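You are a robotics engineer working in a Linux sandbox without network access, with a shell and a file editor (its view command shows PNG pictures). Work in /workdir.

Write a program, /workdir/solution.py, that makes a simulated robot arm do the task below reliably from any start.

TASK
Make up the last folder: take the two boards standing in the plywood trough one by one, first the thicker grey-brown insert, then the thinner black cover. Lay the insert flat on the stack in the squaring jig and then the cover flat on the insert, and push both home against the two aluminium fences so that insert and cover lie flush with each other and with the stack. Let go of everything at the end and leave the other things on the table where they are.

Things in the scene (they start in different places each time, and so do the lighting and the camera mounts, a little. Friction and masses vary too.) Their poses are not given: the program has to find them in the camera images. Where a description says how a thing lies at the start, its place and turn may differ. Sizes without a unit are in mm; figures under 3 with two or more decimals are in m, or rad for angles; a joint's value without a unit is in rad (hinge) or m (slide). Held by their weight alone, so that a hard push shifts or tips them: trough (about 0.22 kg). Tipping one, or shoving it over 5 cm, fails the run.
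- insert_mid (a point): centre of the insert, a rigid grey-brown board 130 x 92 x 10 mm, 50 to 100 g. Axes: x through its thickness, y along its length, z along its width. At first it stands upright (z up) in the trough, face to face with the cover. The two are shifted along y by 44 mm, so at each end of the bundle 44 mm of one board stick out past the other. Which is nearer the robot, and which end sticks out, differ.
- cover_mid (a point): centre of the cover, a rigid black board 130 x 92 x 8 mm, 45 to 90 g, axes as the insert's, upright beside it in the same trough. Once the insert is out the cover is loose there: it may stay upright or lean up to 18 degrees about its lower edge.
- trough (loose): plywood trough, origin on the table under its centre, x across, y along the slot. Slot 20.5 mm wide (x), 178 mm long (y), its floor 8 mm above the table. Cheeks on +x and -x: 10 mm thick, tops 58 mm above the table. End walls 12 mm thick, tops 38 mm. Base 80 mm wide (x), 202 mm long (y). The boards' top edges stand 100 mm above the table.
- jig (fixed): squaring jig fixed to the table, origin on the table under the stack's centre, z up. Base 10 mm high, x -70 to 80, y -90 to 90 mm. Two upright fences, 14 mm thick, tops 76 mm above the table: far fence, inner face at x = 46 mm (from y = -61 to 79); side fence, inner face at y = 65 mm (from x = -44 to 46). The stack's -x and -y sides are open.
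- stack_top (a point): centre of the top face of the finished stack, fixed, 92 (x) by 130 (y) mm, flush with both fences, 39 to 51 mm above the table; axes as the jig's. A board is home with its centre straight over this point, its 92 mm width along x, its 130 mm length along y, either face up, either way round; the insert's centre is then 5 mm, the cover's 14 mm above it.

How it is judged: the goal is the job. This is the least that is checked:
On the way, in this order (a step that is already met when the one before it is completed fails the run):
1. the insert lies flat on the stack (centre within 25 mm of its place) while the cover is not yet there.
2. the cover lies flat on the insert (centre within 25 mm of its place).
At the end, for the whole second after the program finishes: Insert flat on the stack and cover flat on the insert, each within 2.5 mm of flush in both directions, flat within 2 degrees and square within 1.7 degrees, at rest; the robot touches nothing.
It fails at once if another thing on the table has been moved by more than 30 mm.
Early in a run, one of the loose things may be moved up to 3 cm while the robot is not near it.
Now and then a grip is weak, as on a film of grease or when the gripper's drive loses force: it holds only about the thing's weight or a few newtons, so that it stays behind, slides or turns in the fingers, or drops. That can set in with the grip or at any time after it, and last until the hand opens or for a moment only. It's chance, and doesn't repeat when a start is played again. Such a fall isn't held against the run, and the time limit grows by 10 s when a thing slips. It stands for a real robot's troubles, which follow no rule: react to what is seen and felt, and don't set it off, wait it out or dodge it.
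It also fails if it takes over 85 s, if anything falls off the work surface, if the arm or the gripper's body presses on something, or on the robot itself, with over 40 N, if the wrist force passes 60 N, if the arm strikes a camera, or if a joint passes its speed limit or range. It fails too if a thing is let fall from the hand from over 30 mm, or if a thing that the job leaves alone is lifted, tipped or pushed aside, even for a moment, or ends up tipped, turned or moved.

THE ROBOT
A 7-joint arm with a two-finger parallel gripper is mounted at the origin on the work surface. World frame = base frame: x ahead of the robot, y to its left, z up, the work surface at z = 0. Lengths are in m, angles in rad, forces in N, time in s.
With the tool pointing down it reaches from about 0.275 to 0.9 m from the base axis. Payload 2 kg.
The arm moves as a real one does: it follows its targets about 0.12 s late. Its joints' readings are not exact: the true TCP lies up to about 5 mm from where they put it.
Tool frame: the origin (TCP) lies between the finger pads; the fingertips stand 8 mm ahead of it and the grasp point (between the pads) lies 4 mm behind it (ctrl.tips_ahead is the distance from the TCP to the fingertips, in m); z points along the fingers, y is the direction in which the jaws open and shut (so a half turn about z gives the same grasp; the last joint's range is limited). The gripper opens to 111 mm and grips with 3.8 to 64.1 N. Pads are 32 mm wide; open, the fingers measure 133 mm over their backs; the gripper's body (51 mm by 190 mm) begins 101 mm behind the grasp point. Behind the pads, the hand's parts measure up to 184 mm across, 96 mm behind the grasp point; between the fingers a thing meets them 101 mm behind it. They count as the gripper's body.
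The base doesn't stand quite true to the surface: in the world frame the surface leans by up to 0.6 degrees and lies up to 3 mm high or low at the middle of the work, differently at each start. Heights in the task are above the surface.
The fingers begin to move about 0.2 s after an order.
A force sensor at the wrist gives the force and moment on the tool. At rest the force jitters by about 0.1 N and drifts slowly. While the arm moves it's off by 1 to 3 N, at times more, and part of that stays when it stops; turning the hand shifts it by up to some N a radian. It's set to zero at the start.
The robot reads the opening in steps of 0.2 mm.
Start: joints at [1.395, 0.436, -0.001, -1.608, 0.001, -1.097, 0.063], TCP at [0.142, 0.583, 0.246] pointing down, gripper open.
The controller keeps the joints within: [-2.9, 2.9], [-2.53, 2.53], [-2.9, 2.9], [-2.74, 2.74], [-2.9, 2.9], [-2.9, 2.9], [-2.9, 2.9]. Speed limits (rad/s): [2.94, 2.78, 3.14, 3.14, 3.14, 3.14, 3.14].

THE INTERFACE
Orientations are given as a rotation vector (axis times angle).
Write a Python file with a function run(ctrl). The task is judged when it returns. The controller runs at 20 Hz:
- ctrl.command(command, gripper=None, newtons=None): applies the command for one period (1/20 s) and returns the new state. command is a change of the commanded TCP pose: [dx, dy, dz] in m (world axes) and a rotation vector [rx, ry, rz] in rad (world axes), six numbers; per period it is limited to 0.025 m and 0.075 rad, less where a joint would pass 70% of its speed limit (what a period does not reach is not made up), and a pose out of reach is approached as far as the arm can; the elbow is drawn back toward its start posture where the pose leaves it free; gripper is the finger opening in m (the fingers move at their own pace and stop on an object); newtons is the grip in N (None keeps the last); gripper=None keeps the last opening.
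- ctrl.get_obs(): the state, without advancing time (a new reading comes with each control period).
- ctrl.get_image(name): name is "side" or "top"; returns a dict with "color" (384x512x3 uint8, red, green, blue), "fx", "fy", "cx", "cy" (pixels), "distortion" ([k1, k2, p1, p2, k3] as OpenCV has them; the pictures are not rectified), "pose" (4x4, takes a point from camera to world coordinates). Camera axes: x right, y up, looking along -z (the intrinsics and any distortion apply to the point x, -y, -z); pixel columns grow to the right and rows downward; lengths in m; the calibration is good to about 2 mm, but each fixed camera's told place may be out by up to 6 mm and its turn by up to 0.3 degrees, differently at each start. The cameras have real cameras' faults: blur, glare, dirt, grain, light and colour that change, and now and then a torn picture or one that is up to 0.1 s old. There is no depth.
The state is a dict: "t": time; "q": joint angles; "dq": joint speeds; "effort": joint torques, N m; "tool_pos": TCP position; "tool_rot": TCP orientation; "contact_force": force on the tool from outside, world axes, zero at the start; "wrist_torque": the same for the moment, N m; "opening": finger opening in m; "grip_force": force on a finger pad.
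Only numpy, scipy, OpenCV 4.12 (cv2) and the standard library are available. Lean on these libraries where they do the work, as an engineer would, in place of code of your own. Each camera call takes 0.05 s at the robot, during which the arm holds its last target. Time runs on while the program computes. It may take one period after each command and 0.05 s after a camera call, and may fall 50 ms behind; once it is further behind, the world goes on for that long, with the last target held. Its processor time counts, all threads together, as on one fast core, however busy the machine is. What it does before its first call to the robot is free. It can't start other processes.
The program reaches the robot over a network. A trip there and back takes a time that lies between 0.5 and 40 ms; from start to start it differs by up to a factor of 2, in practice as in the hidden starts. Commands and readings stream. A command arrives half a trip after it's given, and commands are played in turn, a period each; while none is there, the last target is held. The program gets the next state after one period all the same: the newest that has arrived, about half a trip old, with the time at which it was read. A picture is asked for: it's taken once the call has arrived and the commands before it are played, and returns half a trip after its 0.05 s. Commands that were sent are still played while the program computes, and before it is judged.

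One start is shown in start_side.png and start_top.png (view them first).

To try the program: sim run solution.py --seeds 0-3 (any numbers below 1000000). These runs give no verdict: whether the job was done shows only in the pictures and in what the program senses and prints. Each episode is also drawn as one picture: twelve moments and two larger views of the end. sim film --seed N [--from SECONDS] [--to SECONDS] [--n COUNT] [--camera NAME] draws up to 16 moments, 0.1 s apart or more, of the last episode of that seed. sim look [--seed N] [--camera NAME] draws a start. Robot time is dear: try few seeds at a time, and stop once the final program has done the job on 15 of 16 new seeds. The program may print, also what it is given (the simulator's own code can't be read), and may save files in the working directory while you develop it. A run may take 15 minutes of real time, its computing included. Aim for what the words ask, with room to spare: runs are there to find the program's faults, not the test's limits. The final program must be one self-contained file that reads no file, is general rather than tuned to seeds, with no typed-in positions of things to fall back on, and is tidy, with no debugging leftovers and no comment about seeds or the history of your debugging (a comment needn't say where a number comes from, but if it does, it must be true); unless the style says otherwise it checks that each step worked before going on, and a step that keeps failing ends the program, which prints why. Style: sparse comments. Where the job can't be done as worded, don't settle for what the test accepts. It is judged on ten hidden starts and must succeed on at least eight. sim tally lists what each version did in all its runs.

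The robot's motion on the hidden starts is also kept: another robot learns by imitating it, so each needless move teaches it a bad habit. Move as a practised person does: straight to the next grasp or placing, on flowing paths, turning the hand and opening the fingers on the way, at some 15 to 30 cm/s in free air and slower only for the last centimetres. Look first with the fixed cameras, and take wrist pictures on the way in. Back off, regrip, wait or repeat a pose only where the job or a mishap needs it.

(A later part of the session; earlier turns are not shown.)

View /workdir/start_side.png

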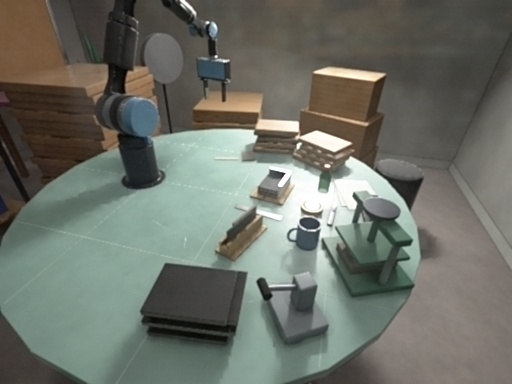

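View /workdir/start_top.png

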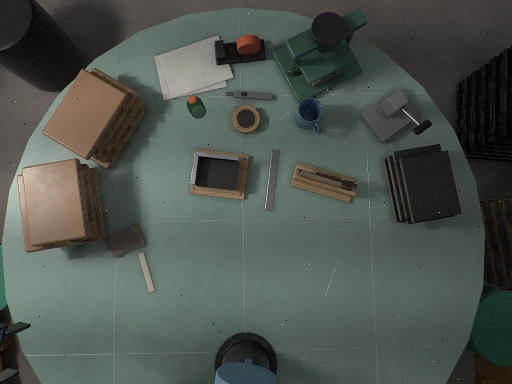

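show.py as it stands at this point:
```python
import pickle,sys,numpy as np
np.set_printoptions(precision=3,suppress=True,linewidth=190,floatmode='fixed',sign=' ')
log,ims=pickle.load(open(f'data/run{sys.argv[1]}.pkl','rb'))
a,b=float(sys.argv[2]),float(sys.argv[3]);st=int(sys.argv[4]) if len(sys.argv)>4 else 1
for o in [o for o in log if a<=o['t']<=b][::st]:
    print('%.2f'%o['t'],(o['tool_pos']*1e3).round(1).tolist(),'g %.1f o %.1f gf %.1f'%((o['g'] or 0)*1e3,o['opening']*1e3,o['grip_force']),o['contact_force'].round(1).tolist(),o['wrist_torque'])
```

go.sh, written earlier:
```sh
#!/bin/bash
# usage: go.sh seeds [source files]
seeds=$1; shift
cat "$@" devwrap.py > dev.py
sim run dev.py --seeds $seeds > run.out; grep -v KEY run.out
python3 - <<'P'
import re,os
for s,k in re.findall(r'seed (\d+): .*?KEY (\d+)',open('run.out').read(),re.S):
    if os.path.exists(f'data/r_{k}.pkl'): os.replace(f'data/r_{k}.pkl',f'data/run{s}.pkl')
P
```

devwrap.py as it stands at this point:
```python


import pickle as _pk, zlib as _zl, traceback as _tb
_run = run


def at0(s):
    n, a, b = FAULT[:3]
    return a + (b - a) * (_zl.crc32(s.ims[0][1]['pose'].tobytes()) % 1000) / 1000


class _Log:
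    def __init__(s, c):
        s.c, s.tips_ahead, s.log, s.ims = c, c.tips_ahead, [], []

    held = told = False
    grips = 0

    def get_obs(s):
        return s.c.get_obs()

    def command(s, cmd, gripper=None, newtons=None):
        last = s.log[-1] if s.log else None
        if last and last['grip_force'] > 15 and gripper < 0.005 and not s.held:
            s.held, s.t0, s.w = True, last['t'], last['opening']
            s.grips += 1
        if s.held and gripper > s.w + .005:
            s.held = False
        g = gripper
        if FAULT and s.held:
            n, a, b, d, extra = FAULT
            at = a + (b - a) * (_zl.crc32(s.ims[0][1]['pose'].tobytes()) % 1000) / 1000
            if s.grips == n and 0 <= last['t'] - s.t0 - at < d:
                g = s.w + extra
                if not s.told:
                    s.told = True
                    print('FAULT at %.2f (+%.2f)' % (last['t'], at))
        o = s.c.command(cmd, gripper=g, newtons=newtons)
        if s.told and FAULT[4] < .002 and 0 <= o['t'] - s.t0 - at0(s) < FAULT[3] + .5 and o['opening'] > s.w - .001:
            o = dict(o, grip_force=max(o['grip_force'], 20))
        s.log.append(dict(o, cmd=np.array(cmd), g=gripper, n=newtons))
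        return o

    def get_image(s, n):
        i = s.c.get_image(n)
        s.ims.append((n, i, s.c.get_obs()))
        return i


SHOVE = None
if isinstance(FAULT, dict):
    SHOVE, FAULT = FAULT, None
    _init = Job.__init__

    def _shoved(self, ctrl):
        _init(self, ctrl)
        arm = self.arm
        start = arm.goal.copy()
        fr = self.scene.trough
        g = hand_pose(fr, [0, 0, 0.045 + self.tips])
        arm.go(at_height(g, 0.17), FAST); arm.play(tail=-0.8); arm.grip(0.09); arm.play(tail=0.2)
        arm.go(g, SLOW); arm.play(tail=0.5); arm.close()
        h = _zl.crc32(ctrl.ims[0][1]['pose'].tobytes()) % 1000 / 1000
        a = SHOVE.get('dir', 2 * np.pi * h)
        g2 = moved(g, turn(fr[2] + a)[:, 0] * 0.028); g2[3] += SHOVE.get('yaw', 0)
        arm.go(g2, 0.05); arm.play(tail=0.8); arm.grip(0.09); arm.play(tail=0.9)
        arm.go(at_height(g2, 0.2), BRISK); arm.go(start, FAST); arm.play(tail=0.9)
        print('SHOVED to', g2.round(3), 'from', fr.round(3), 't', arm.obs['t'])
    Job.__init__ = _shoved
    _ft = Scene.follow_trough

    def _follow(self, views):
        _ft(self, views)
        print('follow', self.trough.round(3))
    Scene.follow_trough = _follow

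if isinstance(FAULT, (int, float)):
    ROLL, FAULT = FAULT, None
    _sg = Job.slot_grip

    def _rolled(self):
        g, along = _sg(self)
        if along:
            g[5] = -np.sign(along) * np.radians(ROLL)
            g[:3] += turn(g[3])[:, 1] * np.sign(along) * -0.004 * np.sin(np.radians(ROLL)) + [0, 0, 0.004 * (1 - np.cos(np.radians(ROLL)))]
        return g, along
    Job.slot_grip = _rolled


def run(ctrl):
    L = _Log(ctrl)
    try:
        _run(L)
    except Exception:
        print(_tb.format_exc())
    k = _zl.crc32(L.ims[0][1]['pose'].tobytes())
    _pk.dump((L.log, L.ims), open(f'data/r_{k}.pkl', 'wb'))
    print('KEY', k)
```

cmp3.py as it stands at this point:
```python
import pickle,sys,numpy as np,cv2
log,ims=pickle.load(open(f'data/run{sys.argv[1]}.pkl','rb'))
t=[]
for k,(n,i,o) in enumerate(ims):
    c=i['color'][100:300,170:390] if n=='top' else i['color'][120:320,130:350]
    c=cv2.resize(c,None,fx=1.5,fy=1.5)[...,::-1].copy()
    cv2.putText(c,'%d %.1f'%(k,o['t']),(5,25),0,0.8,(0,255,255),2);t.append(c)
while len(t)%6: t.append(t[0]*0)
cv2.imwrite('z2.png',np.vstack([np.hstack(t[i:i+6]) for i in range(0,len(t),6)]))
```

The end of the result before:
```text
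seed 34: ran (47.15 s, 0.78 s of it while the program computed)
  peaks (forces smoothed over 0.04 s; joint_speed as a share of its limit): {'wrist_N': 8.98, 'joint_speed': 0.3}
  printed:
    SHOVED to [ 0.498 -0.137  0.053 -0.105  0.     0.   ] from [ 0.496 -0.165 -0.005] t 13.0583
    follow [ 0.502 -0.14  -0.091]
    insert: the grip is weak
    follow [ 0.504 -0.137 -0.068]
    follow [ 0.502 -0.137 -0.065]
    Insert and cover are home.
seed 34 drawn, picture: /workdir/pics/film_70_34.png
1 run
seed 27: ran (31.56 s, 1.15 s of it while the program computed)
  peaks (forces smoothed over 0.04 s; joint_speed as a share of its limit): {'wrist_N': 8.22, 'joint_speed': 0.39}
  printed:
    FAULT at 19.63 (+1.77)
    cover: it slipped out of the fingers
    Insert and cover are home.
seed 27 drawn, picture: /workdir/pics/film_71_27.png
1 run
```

```bash
cd /workdir && python3 - <<'E'
import pickle,numpy as np
for n in (33,34,22):
    log,ims=pickle.load(open(f'data/run{n}.pkl','rb'))
    t0=15 if n!=22 else 0
    k=next(i for i,o in enumerate(log) if o['t']>t0 and o['grip_force']>15)
    print(n)
    for o in log[k-3:k+14]: print('  %.2f z %.1f g %.1f n %s o %.1f gf %.1f'%(o['t'],o['tool_pos'][2]*1e3,o['g']*1e3,o['n'],o['opening']*1e3,o['grip_force']),o['contact_force'].round(1))
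E
```

View /workdir/pics/film_71_27.png

```text
33
  19.45 z 79.5 g 0.0 n 30 o 23.3 gf 0.0 [-0.1  0.1 -0.2]
  19.50 z 79.5 g 0.0 n 30 o 17.3 gf 0.0 [-0.1  0.  -0.1]
  19.55 z 79.6 g 0.0 n 30 o 11.1 gf 0.1 [-0.4 -0.1 -0.2]
  19.60 z 79.7 g 0.0 n 30 o 10.0 gf 30.0 [-0.4 -0.2 -0.6]
  19.65 z 79.8 g 0.0 n 30 o 10.0 gf 30.0 [-0.4  0.  -0.8]
  19.70 z 79.8 g 0.0 n 30 o 10.0 gf 30.0 [-0.3  0.  -0.5]
  19.75 z 79.8 g 0.0 n 30 o 10.0 gf 30.0 [-0.3  0.1 -0.5]
  19.80 z 79.9 g 0.0 n 30 o 10.0 gf 7.7 [-0.3 -0.1 -0.7]
  19.85 z 80.3 g 15.9 n 4 o 10.0 gf 4.0 [-0.1 -0.  -1.2]
  19.90 z 81.0 g 21.9 n 4 o 10.0 gf 4.0 [-0.4 -0.2 -0.4]
  19.95 z 81.1 g 27.9 n 4 o 10.0 gf 4.0 [-0.4  0.1 -0.4]
  20.00 z 80.9 g 30.0 n 4 o 10.0 gf 4.0 [-0.3 -0.1 -0.6]
  20.05 z 80.7 g 30.0 n 4 o 12.5 gf 0.0 [-0.3  0.4 -0.2]
  20.10 z 80.6 g 30.0 n 4 o 17.3 gf 0.0 [-0.4  0.2 -0.4]
  20.15 z 80.5 g 23.3 n 30 o 22.9 gf 0.0 [-0.3  0.1 -0.3]
  20.20 z 80.4 g 29.3 n 30 o 27.3 gf 0.0 [-0.6 -0.  -0.4]
  20.25 z 80.3 g 35.3 n 30 o 29.1 gf 0.0 [-0.3 -0.2 -0.3]
34
  18.32 z 79.6 g 0.0 n 30 o 24.3 gf 0.0 [ 0.4  0.  -0.1]
  18.37 z 79.7 g 0.0 n 30 o 18.3 gf 0.0 [ 0.4 -0.   0.1]
  18.42 z 79.8 g 0.0 n 30 o 12.3 gf 0.1 [-0.2  0.1  0.1]
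  18.47 z 79.9 g 0.0 n 30 o 10.0 gf 29.9 [ 1.9  0.3 -0.4]
  18.52 z 79.9 g 0.0 n 30 o 10.0 gf 29.9 [-0.   0.1 -0.7]
  18.57 z 80.0 g 0.0 n 30 o 10.0 gf 29.9 [ 0.2  0.  -0.5]
  18.62 z 80.0 g 0.0 n 30 o 10.0 gf 29.9 [ 0.4  0.1 -0.8]
  18.67 z 80.0 g 0.0 n 30 o 10.0 gf 11.5 [ 0.2  0.2 -0.4]
  18.72 z 80.4 g 15.9 n 4 o 10.0 gf 4.0 [ 0.4  0.4 -1. ]
  18.77 z 81.1 g 21.9 n 4 o 10.0 gf 4.0 [-0.5  0.4 -0.3]
  18.82 z 81.4 g 27.9 n 4 o 10.0 gf 4.0 [-0.3  0.3 -0.2]
  18.87 z 81.1 g 30.0 n 4 o 10.0 gf 4.0 [-0.3  0.3 -0.4]
  18.92 z 80.9 g 30.0 n 4 o 11.9 gf 0.0 [-0.4  0.1  0.1]
  18.97 z 80.7 g 30.0 n 4 o 16.3 gf 0.0 [-0.1  0.1  0. ]
  19.02 z 80.6 g 22.3 n 30 o 21.9 gf 0.0 [-0.1  0.3  0.1]
  19.07 z 80.5 g 28.3 n 30 o 26.7 gf 0.0 [-0.2  0.3 -0.2]
  19.12 z 80.4 g 34.3 n 30 o 28.9 gf 0.0 [ 0.2  0.2 -0. ]
22
  4.93 z 80.7 g 0.0 n 30 o 25.3 gf 0.0 [-0.   0.3  0.1]
  4.98 z 80.6 g 0.0 n 30 o 19.3 gf 0.0 [0.  0.3 0.3]
  5.03 z 80.5 g 0.0 n 30 o 13.3 gf 0.2 [-0.1 -0.   0.4]
  5.08 z 80.5 g 0.0 n 30 o 10.0 gf 30.0 [ 0.3 -0.   0.9]
  5.13 z 80.5 g 0.0 n 30 o 10.0 gf 30.0 [-0.5  0.3  3.2]
  5.26 z 80.5 g 0.0 n 30 o 10.0 gf 30.0 [ 0.3  0.3 -0.1]
  5.31 z 80.5 g 0.0 n 30 o 10.0 gf 6.7 [ 0.  -0.1 -0.1]
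  5.36 z 80.6 g 15.9 n 4 o 10.0 gf 4.0 [ 0.  -0.  -0.5]
  5.41 z 81.0 g 21.9 n 4 o 10.0 gf 4.0 [-0.2 -0.1 -0.1]
  5.46 z 81.2 g 27.9 n 4 o 10.0 gf 4.0 [ 0.1  0.1 -0.1]
  5.51 z 81.2 g 30.0 n 4 o 10.0 gf 4.0 [ 0.1  0.1 -0.3]
  5.56 z 81.2 g 30.0 n 4 o 12.5 gf 0.0 [ 0.  -0.   0.4]
  5.61 z 81.1 g 30.0 n 4 o 17.3 gf 0.0 [-0.2 -0.1  0.3]
  5.66 z 81.1 g 23.3 n 30 o 22.9 gf 0.0 [-0.1  0.1  0.1]
  5.71 z 81.2 g 29.3 n 30 o 27.3 gf 0.0 [-0.1  0.   0.2]
  5.76 z 81.2 g 35.3 n 30 o 29.1 gf 0.0 [0.2 0.  0.6]
  5.81 z 81.3 g 41.3 n 30 o 29.7 gf 0.0 [-0.1 -0.2  0.1]
```

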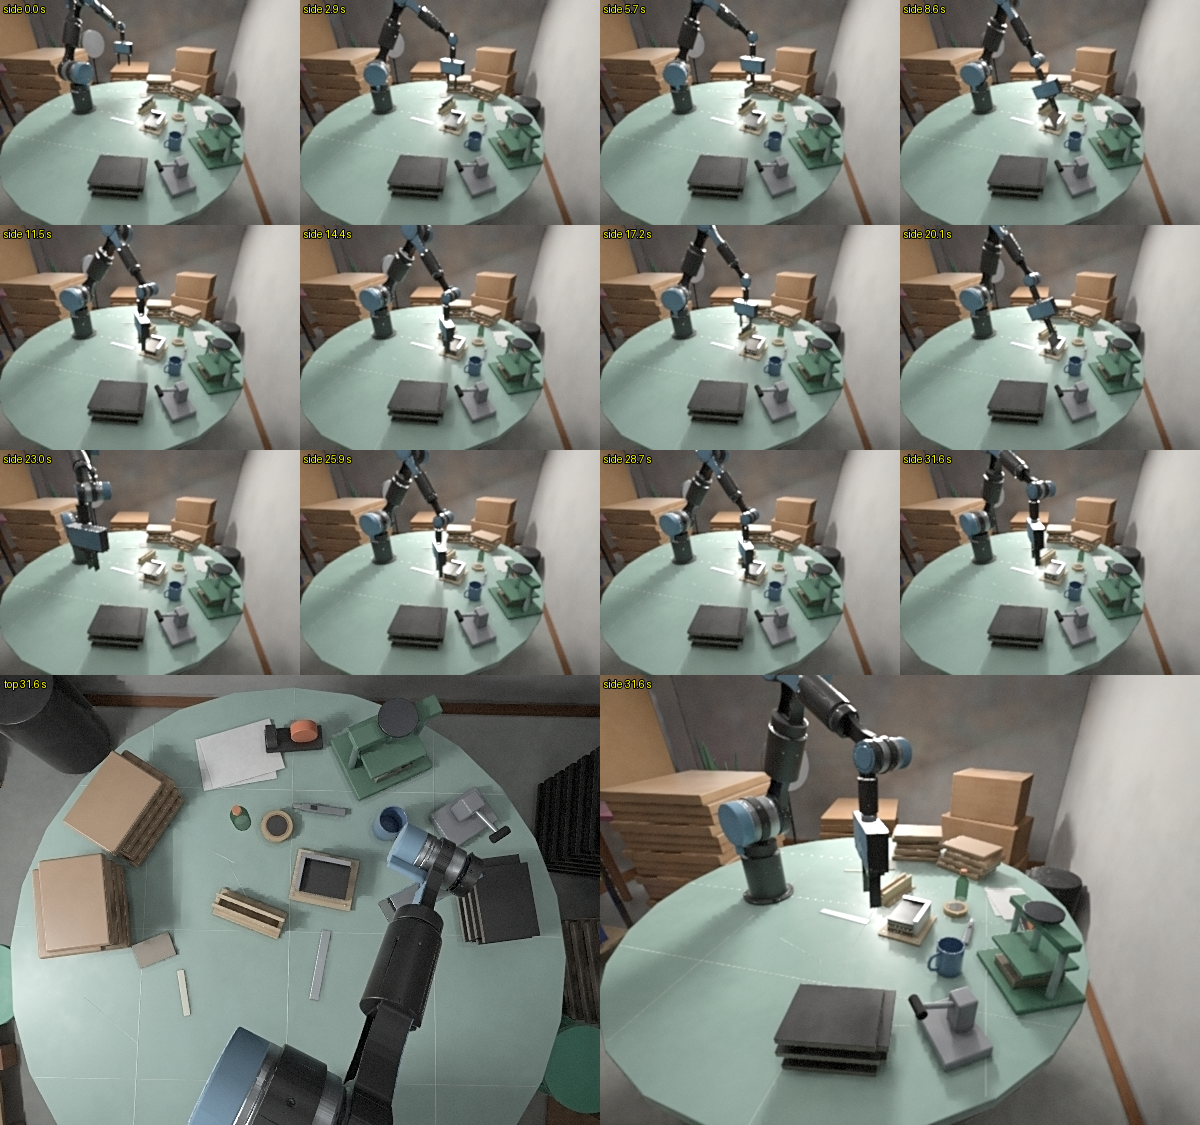

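```bash
cd /workdir && python3 - <<'E'
w=open('devwrap.py').read()
w=w.replace('''SHOVE = None
''','''if isinstance(FAULT, list):
    GREASE, FAULT = FAULT, None
    _cmd = _Log.command

    def _greasy(s, cmd, gripper=None, newtons=None):
        last = s.log[-1] if s.log else None
        if last and last['grip_force'] > 15 and gripper < 0.005 and not s.held:
            s.held, s.z0, s.w = True, last['tool_pos'][2], last['opening']
            s.grips += 1
        if s.held and gripper > s.w + .005:
            s.held = False
        rise = last['tool_pos'][2] - s.z0 if s.held else 0
        on = [g for g in GREASE if s.held and g[0] == s.grips and rise < g[2]]
        o = s.c.command(cmd, gripper=s.w + .001 if on and rise >= on[0][1] else gripper, newtons=newtons)
        if on:
            o = dict(o, grip_force=30., opening=s.w)
        s.log.append(dict(o, cmd=np.array(cmd), g=gripper, n=newtons))
        return o
    _Log.command = _greasy

SHOVE = None
''')
open('devwrap.py','w').write(w)
E
./go.sh 35 "[(1,-1,0.024),(3,-1,0.06)]"; ./go.sh 36 "[(1,0.0005,0.06),(3,-1,0.024)]"
```

```text
seed 35: ran (66.22 s, 3.9 s of it while the program computed)
  peaks (forces smoothed over 0.04 s; joint_speed as a share of its limit): {'wrist_N': 24.51, 'joint_speed': 0.51}
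  printed:
    insert: it slipped out of the fingers
    cover: it slipped out of the fingers
    cover: the push did not end at the side of the stack
    cover: the hand ran into something
    Insert and cover are home.
seed 35 drawn, picture: /workdir/pics/film_72_35.png
1 run
seed 36: ran (44.37 s, 2.22 s of it while the program computed)
  peaks (forces smoothed over 0.04 s; joint_speed as a share of its limit): {'wrist_N': 9.42, 'joint_speed': 0.28}
  printed:
    insert: it slipped out of the fingers
    cover: it slipped out of the fingers
    Insert and cover are home.
seed 36 drawn, picture: /workdir/pics/film_73_36.png
1 run
```

```bash
cd /workdir && sed -i 's/\[100:300,170:390\]/[100:300,150:370]/; s/\[120:320,130:350\]/[110:310,150:370]/' cmp3.py && python3 cmp3.py 35; python3 show.py 35 19 66 8
```

View /workdir/z2.png

View /workdir/pics/film_72_35.png

```text
19.01 [488.5, -336.9, 64.3] g 78.0 o 78.0 gf 0.0 [0.0, -0.4, -0.4] [-0.034  0.011 -0.004]
19.41 [490.5, -329.5, 130.0] g 78.0 o 78.0 gf 0.0 [-0.6, -0.7, 0.9] [-0.098  0.039  0.001]
19.81 [504.2, -240.0, 148.1] g 80.0 o 78.0 gf 0.0 [0.7, 0.6, 0.3] [-0.015  0.001 -0.006]
20.21 [520.9, -135.1, 156.2] g 80.0 o 80.0 gf 0.0 [-0.3, -0.6, 1.1] [-0.015  0.008  0.005]
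20.61 [536.6, -30.3, 163.7] g 80.0 o 80.0 gf 0.0 [-1.4, -0.4, -0.3] [-0.027  0.023  0.001]
21.08 [550.1, 46.6, 161.5] g 80.0 o 80.0 gf 0.0 [-0.4, -0.2, 0.6] [-0.011 -0.004  0.000]
21.48 [552.1, 54.4, 126.9] g 80.0 o 80.0 gf 0.0 [-0.4, -0.3, 0.7] [-0.003 -0.002 -0.008]
21.88 [551.6, 55.3, 87.9] g 80.0 o 80.0 gf 0.0 [0.2, -0.1, -0.2] [-0.009  0.012  0.006]
22.28 [551.4, 55.2, 81.0] g 32.0 o 62.3 gf 0.0 [-0.1, -0.3, 0.1] [-0.025 -0.002 -0.006]
22.68 [552.1, 55.4, 80.7] g 0.0 o 14.3 gf 0.0 [0.2, -0.1, 0.0] [-0.020 -0.013 -0.007]
23.16 [551.8, 55.9, 82.2] g 0.0 o 8.0 gf 30.0 [0.1, -0.4, -0.9] [-0.032 -0.006 -0.012]
23.56 [552.5, 55.9, 128.6] g 0.0 o 8.0 gf 30.0 [0.3, -0.4, -0.2] [-0.013  0.010 -0.006]
23.96 [547.7, 25.3, 177.3] g 30.0 o 6.0 gf 0.0 [-0.5, -0.1, 0.9] [-0.016  0.045  0.004]
24.36 [528.4, -41.9, 201.2] g 30.0 o 30.0 gf 0.0 [0.5, 0.4, -0.0] [ 0.012  0.063 -0.006]
24.76 [486.5, -136.3, 208.0] g 30.0 o 30.0 gf 0.0 [0.4, 0.6, -0.1] [-0.031  0.064  0.001]
25.16 [442.3, -233.6, 213.5] g 30.0 o 30.0 gf 0.0 [1.0, -0.3, -0.1] [-0.024  0.042  0.008]
25.56 [399.1, -330.8, 218.2] g 30.0 o 30.0 gf 0.0 [0.0, -0.4, -0.9] [-0.024  0.033  0.000]
25.96 [363.9, -407.3, 221.2] g 30.0 o 30.0 gf 0.0 [-0.4, -1.0, -0.4] [-0.100  0.072  0.007]
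27.81 [363.1, -412.7, 220.7] g 36.0 o 30.0 gf 0.0 [-0.1, -0.1, -0.1] [-0.026  0.013 -0.005]
28.21 [371.2, -391.0, 217.7] g 60.0 o 53.7 gf 0.0 [0.1, -0.8, -0.5] [-0.088  0.020  0.002]
28.61 [411.0, -297.7, 207.6] g 60.0 o 59.9 gf 0.0 [-1.1, -0.3, -1.2] [ 0.011 -0.058  0.001]
29.01 [452.2, -198.9, 196.6] g 60.0 o 59.9 gf 0.0 [0.6, -1.2, -0.8] [ 0.057 -0.106 -0.005]
29.41 [493.0, -100.2, 184.8] g 60.0 o 59.9 gf 0.0 [0.6, 0.3, -0.1] [ 0.102 -0.184  0.001]
29.81 [534.0, -1.6, 173.1] g 60.0 o 59.9 gf 0.0 [1.1, 0.3, 0.3] [ 0.126 -0.230 -0.003]
30.21 [568.3, 82.3, 152.0] g 60.0 o 59.9 gf 0.0 [1.0, 1.2, -0.5] [ 0.234 -0.318 -0.016]
30.61 [565.0, 86.1, 109.1] g 60.0 o 59.9 gf 0.0 [0.5, 0.4, -0.6] [ 0.146 -0.298  0.004]
31.01 [561.4, 84.9, 93.6] g 23.9 o 53.5 gf 0.0 [0.1, -0.1, -0.1] [ 0.153 -0.298 -0.002]
31.41 [560.9, 84.9, 93.2] g 0.0 o 8.0 gf 29.5 [1.5, 0.1, -0.4] [ 0.220 -0.631  0.043]
31.81 [560.4, 85.3, 99.6] g 0.0 o 8.0 gf 29.7 [0.8, 0.3, -1.7] [ 0.231 -0.484 -0.000]
32.21 [561.3, 81.3, 158.7] g 0.0 o 8.0 gf 29.8 [0.4, 1.6, 1.0] [ 0.289 -0.320 -0.031]
32.61 [547.1, 2.4, 178.1] g 0.0 o 8.0 gf 29.8 [0.4, 0.3, -0.4] [ 0.143 -0.119 -0.005]
33.01 [528.3, -104.4, 177.0] g 0.0 o 8.0 gf 29.8 [-0.1, -0.3, -0.9] [ 0.042  0.127  0.005]
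33.41 [509.9, -210.8, 175.7] g 0.0 o 8.0 gf 9.0 [0.3, 1.0, 0.1] [-0.054  0.385  0.003]
33.81 [501.3, -286.7, 162.6] g 0.0 o 8.0 gf 9.0 [-0.6, -0.7, -0.5] [-0.200  0.564 -0.024]
34.21 [520.7, -280.0, 127.9] g 0.0 o 8.0 gf 9.0 [-5.9, 1.2, 13.3] [ 0.237  0.219  0.092]
34.61 [521.3, -278.7, 126.4] g 0.0 o 8.0 gf 4.0 [0.2, -0.3, -0.5] [-0.139  0.508 -0.003]
35.01 [519.7, -282.5, 122.8] g 0.0 o 8.6 gf 4.1 [-0.9, -0.2, 3.9] [-0.030  0.156  0.001]
35.41 [521.9, -282.0, 115.9] g 0.0 o 9.2 gf 4.1 [-2.4, -0.9, 7.1] [-0.127  0.187 -0.019]
35.81 [509.0, -283.9, 108.1] g 0.0 o 13.7 gf 4.6 [0.2, -0.2, 2.2] [-0.045  0.005 -0.029]
36.21 [491.5, -289.4, 96.3] g 35.2 o 19.3 gf 9.4 [-1.3, 0.3, 5.1] [ 0.142 -0.136  0.078]
36.61 [488.2, -288.8, 78.7] g 55.0 o 48.0 gf 0.1 [-0.5, -0.7, -0.7] [-0.150  0.515 -0.001]
37.01 [475.1, -292.9, 75.1] g 55.0 o 54.9 gf 0.0 [-0.0, 0.6, -0.3] [-0.120  0.492  0.018]
37.41 [471.0, -301.6, 89.4] g 66.9 o 54.9 gf 0.0 [-0.9, -0.4, -0.2] [-0.076  0.453  0.016]
37.81 [475.4, -319.5, 89.8] g 78.0 o 77.4 gf 0.0 [0.2, -0.3, -1.0] [ 0.043  0.259  0.012]
38.21 [477.0, -342.7, 83.3] g 78.0 o 78.0 gf 0.0 [0.6, -0.4, 0.1] [ 0.008  0.047 -0.003]
38.61 [476.4, -351.5, 59.5] g 78.0 o 78.0 gf 0.5 [0.5, -0.9, 1.1] [-0.197 -0.067 -0.029]
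39.01 [480.2, -350.1, 37.9] g 78.0 o 78.0 gf 0.4 [-1.0, -0.8, -0.1] [-0.226  0.136 -0.032]
39.41 [496.8, -345.7, 37.8] g 78.0 o 78.0 gf 0.6 [-0.7, -1.5, 0.0] [-0.330  0.166 -0.056]
39.81 [497.0, -343.3, 37.7] g 78.0 o 78.0 gf 0.5 [0.1, -1.4, -0.0] [-0.269  0.012 -0.007]
40.21 [495.5, -337.4, 40.2] g 78.0 o 78.0 gf 0.9 [-0.4, -1.9, -1.4] [-0.391  0.005 -0.069]
40.61 [495.5, -340.3, 69.4] g 78.0 o 78.0 gf 0.0 [-0.2, -0.4, -1.0] [-0.016  0.008 -0.006]
41.01 [496.6, -340.7, 142.4] g 78.0 o 78.0 gf 0.0 [0.3, 0.1, -0.1] [-0.013  0.015  0.003]
41.41 [475.9, -352.2, 200.3] g 78.0 o 78.0 gf 0.0 [0.8, 0.9, 0.1] [ 0.028 -0.083  0.001]
41.81 [387.6, -400.3, 217.9] g 78.0 o 78.0 gf 0.0 [-1.0, -0.2, 0.3] [-0.058  0.083  0.006]
42.21 [363.3, -412.5, 220.5] g 78.0 o 78.0 gf 0.0 [-0.1, -0.1, -0.2] [-0.006  0.016  0.001]
43.92 [366.8, -411.0, 219.9] g 42.0 o 71.6 gf 0.0 [-1.3, -0.4, -0.4] [-0.051  0.113  0.006]
44.32 [437.1, -377.1, 196.1] g 4.0 o 24.3 gf 0.0 [-0.3, -0.6, 0.4] [-0.020  0.017 -0.002]
44.72 [518.9, -336.3, 158.2] g 4.0 o 4.0 gf 0.0 [-0.0, 1.3, -0.4] [ 0.038 -0.050 -0.006]
45.12 [524.9, -332.5, 157.8] g 4.0 o 4.0 gf 0.0 [0.5, 0.3, -0.1] [-0.041  0.019 -0.003]
45.52 [503.7, -343.5, 198.9] g 4.0 o 4.0 gf 0.0 [0.6, 0.2, -0.4] [ 0.021 -0.062  0.002]
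45.92 [409.2, -389.6, 216.1] g 4.0 o 4.0 gf 0.0 [-0.1, -0.4, -0.7] [-0.025  0.052  0.006]
46.32 [362.3, -413.5, 221.1] g 4.0 o 4.0 gf 0.0 [-0.6, -0.2, 0.2] [-0.025  0.068 -0.001]
47.93 [363.3, -412.9, 220.5] g 28.0 o 4.0 gf 0.0 [-0.5, 0.2, -0.4] [-0.015  0.044  0.001]
48.33 [389.7, -412.8, 213.1] g 76.0 o 45.6 gf 0.0 [-0.9, 0.9, -0.2] [-0.012  0.041 -0.008]
48.73 [439.6, -413.5, 196.8] g 111.0 o 93.7 gf 0.0 [-0.2, 0.6, -1.0] [-0.005  0.032  0.005]
49.13 [489.6, -414.2, 180.8] g 111.0 o 111.0 gf 0.0 [0.8, -0.7, 0.1] [-0.015  0.007 -0.002]
49.53 [536.8, -414.6, 161.9] g 111.0 o 111.0 gf 0.0 [1.2, 0.8, -0.1] [ 0.009 -0.029  0.014]
49.93 [550.0, -414.9, 104.5] g 111.0 o 111.0 gf 0.0 [-0.1, -0.3, 0.5] [ 0.013  0.002  0.002]
50.33 [549.6, -414.7, 49.4] g 111.0 o 111.0 gf 0.0 [0.1, 0.2, 0.1] [-0.026  0.004  0.000]
50.73 [549.2, -414.4, 33.2] g 111.0 o 111.0 gf 0.0 [0.0, -0.2, -0.5] [-0.008  0.006 -0.003]
51.13 [549.8, -414.7, 30.8] g 111.0 o 111.0 gf 0.0 [0.0, 0.1, 0.0] [-0.018 -0.003 -0.009]
51.53 [549.8, -414.8, 28.4] g 111.0 o 111.0 gf 0.0 [0.1, 0.0, -0.2] [-0.016 -0.001 -0.002]
51.93 [549.8, -414.8, 26.0] g 111.0 o 111.0 gf 0.0 [-0.0, 0.0, -0.0] [-0.019  0.002 -0.001]
52.33 [549.8, -414.8, 23.6] g 111.0 o 111.0 gf 0.0 [-0.4, 0.1, -0.1] [-0.004  0.007  0.007]
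52.73 [549.8, -414.8, 21.2] g 111.0 o 111.0 gf 0.0 [-0.2, 0.4, 0.1] [-0.002  0.002  0.007]
53.13 [549.8, -414.8, 18.8] g 111.0 o 111.0 gf 0.0 [-0.2, -0.0, 0.0] [-0.009  0.008  0.002]
53.53 [549.8, -414.8, 16.4] g 111.0 o 111.0 gf 0.0 [-0.3, 0.1, -0.0] [-0.016  0.024  0.009]
53.93 [549.8, -414.8, 14.0] g 111.0 o 111.0 gf 0.0 [0.2, -0.0, -0.2] [-0.013  0.006 -0.005]
54.33 [549.8, -414.7, 12.0] g 111.0 o 111.0 gf 0.0 [0.2, -0.1, 0.0] [-0.016 -0.005 -0.005]
54.73 [549.8, -414.8, 11.8] g 63.0 o 93.1 gf 0.0 [0.1, -0.0, -0.1] [-0.012 -0.002  0.003]
55.13 [549.3, -413.6, 14.4] g 15.0 o 91.9 gf 29.9 [-0.1, -0.1, -1.6] [-0.008  0.017  0.006]
55.53 [550.5, -414.9, 69.7] g 0.0 o 91.5 gf 30.0 [-0.3, -0.0, 0.2] [-0.048 -0.002  0.002]
55.93 [544.4, -399.5, 126.8] g 0.0 o 91.5 gf 30.0 [-0.2, -1.2, -0.5] [-0.121 -0.028 -0.000]
56.33 [509.4, -313.0, 127.1] g 0.0 o 91.9 gf 9.0 [-0.3, -0.3, -0.4] [ 0.052  0.026 -0.002]
56.73 [498.5, -287.1, 91.0] g 0.0 o 91.9 gf 9.0 [-0.2, 1.0, 0.6] [-0.021  0.047 -0.006]
57.13 [497.5, -287.9, 68.3] g 0.0 o 91.9 gf 9.0 [-0.3, -0.2, 1.2] [-0.179  0.100 -0.020]
57.53 [498.1, -287.2, 65.9] g 0.0 o 91.9 gf 9.0 [-0.2, -0.6, 1.4] [-0.203  0.038  0.003]
57.93 [498.0, -287.0, 63.3] g 0.0 o 91.9 gf 9.0 [-0.0, 0.2, 1.1] [-0.102  0.017  0.008]
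58.33 [497.9, -287.1, 60.9] g 0.0 o 91.9 gf 9.0 [-0.0, 0.3, 1.7] [-0.075  0.035  0.000]
58.73 [497.9, -287.1, 58.5] g 0.0 o 91.9 gf 9.0 [-0.1, 1.1, 6.5] [ 0.119  0.219 -0.014]
59.13 [497.4, -286.2, 59.1] g 99.0 o 98.7 gf 0.0 [0.1, 0.2, -0.5] [-0.012 -0.001 -0.007]
59.53 [497.6, -286.4, 70.1] g 99.0 o 98.9 gf 0.0 [-0.7, -0.1, -0.9] [-0.001  0.010  0.005]
59.93 [493.3, -300.3, 92.7] g 78.0 o 92.5 gf 0.0 [0.2, -0.2, 0.3] [ 0.011 -0.006  0.005]
60.33 [479.4, -330.6, 87.3] g 78.0 o 78.0 gf 0.0 [0.1, -0.2, 0.2] [-0.019  0.021  0.003]
60.73 [470.4, -351.8, 77.1] g 78.0 o 78.0 gf 0.0 [-0.5, -0.2, 1.2] [-0.026  0.031 -0.005]
61.13 [468.9, -352.1, 42.2] g 78.0 o 78.0 gf 0.0 [-1.2, 0.4, 0.3] [-0.021  0.047 -0.005]
61.53 [483.7, -349.7, 38.3] g 78.0 o 78.0 gf 0.0 [-0.6, -0.3, -0.5] [-0.036  0.034  0.005]
61.93 [497.7, -345.0, 37.6] g 78.0 o 78.0 gf 1.6 [-2.7, -1.3, -0.7] [-0.346  0.631  0.140]
62.33 [496.6, -342.0, 37.9] g 78.0 o 78.0 gf 0.0 [-0.0, -0.2, -0.3] [-0.027  0.015 -0.004]
62.73 [493.1, -329.5, 38.5] g 78.0 o 78.0 gf 2.0 [-0.3, -3.4, -1.2] [-0.853  0.092 -0.176]
63.13 [492.8, -330.2, 39.5] g 78.0 o 78.0 gf 0.0 [0.1, 0.1, -0.1] [-0.004 -0.003  0.004]
63.53 [488.9, -337.3, 72.5] g 78.0 o 78.0 gf 0.0 [-0.6, -0.5, -0.7] [-0.031  0.027 -0.005]
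63.93 [480.5, -346.7, 143.9] g 78.0 o 78.0 gf 0.0 [-0.0, -0.0, -0.4] [ 0.028 -0.023 -0.001]
64.33 [426.7, -400.9, 205.9] g 78.0 o 78.0 gf 0.0 [-0.5, -0.3, 0.7] [-0.065  0.066 -0.001]
64.73 [408.5, -417.9, 220.2] g 78.0 o 78.0 gf 0.0 [-0.1, 0.2, -0.1] [-0.004  0.016  0.005]
```

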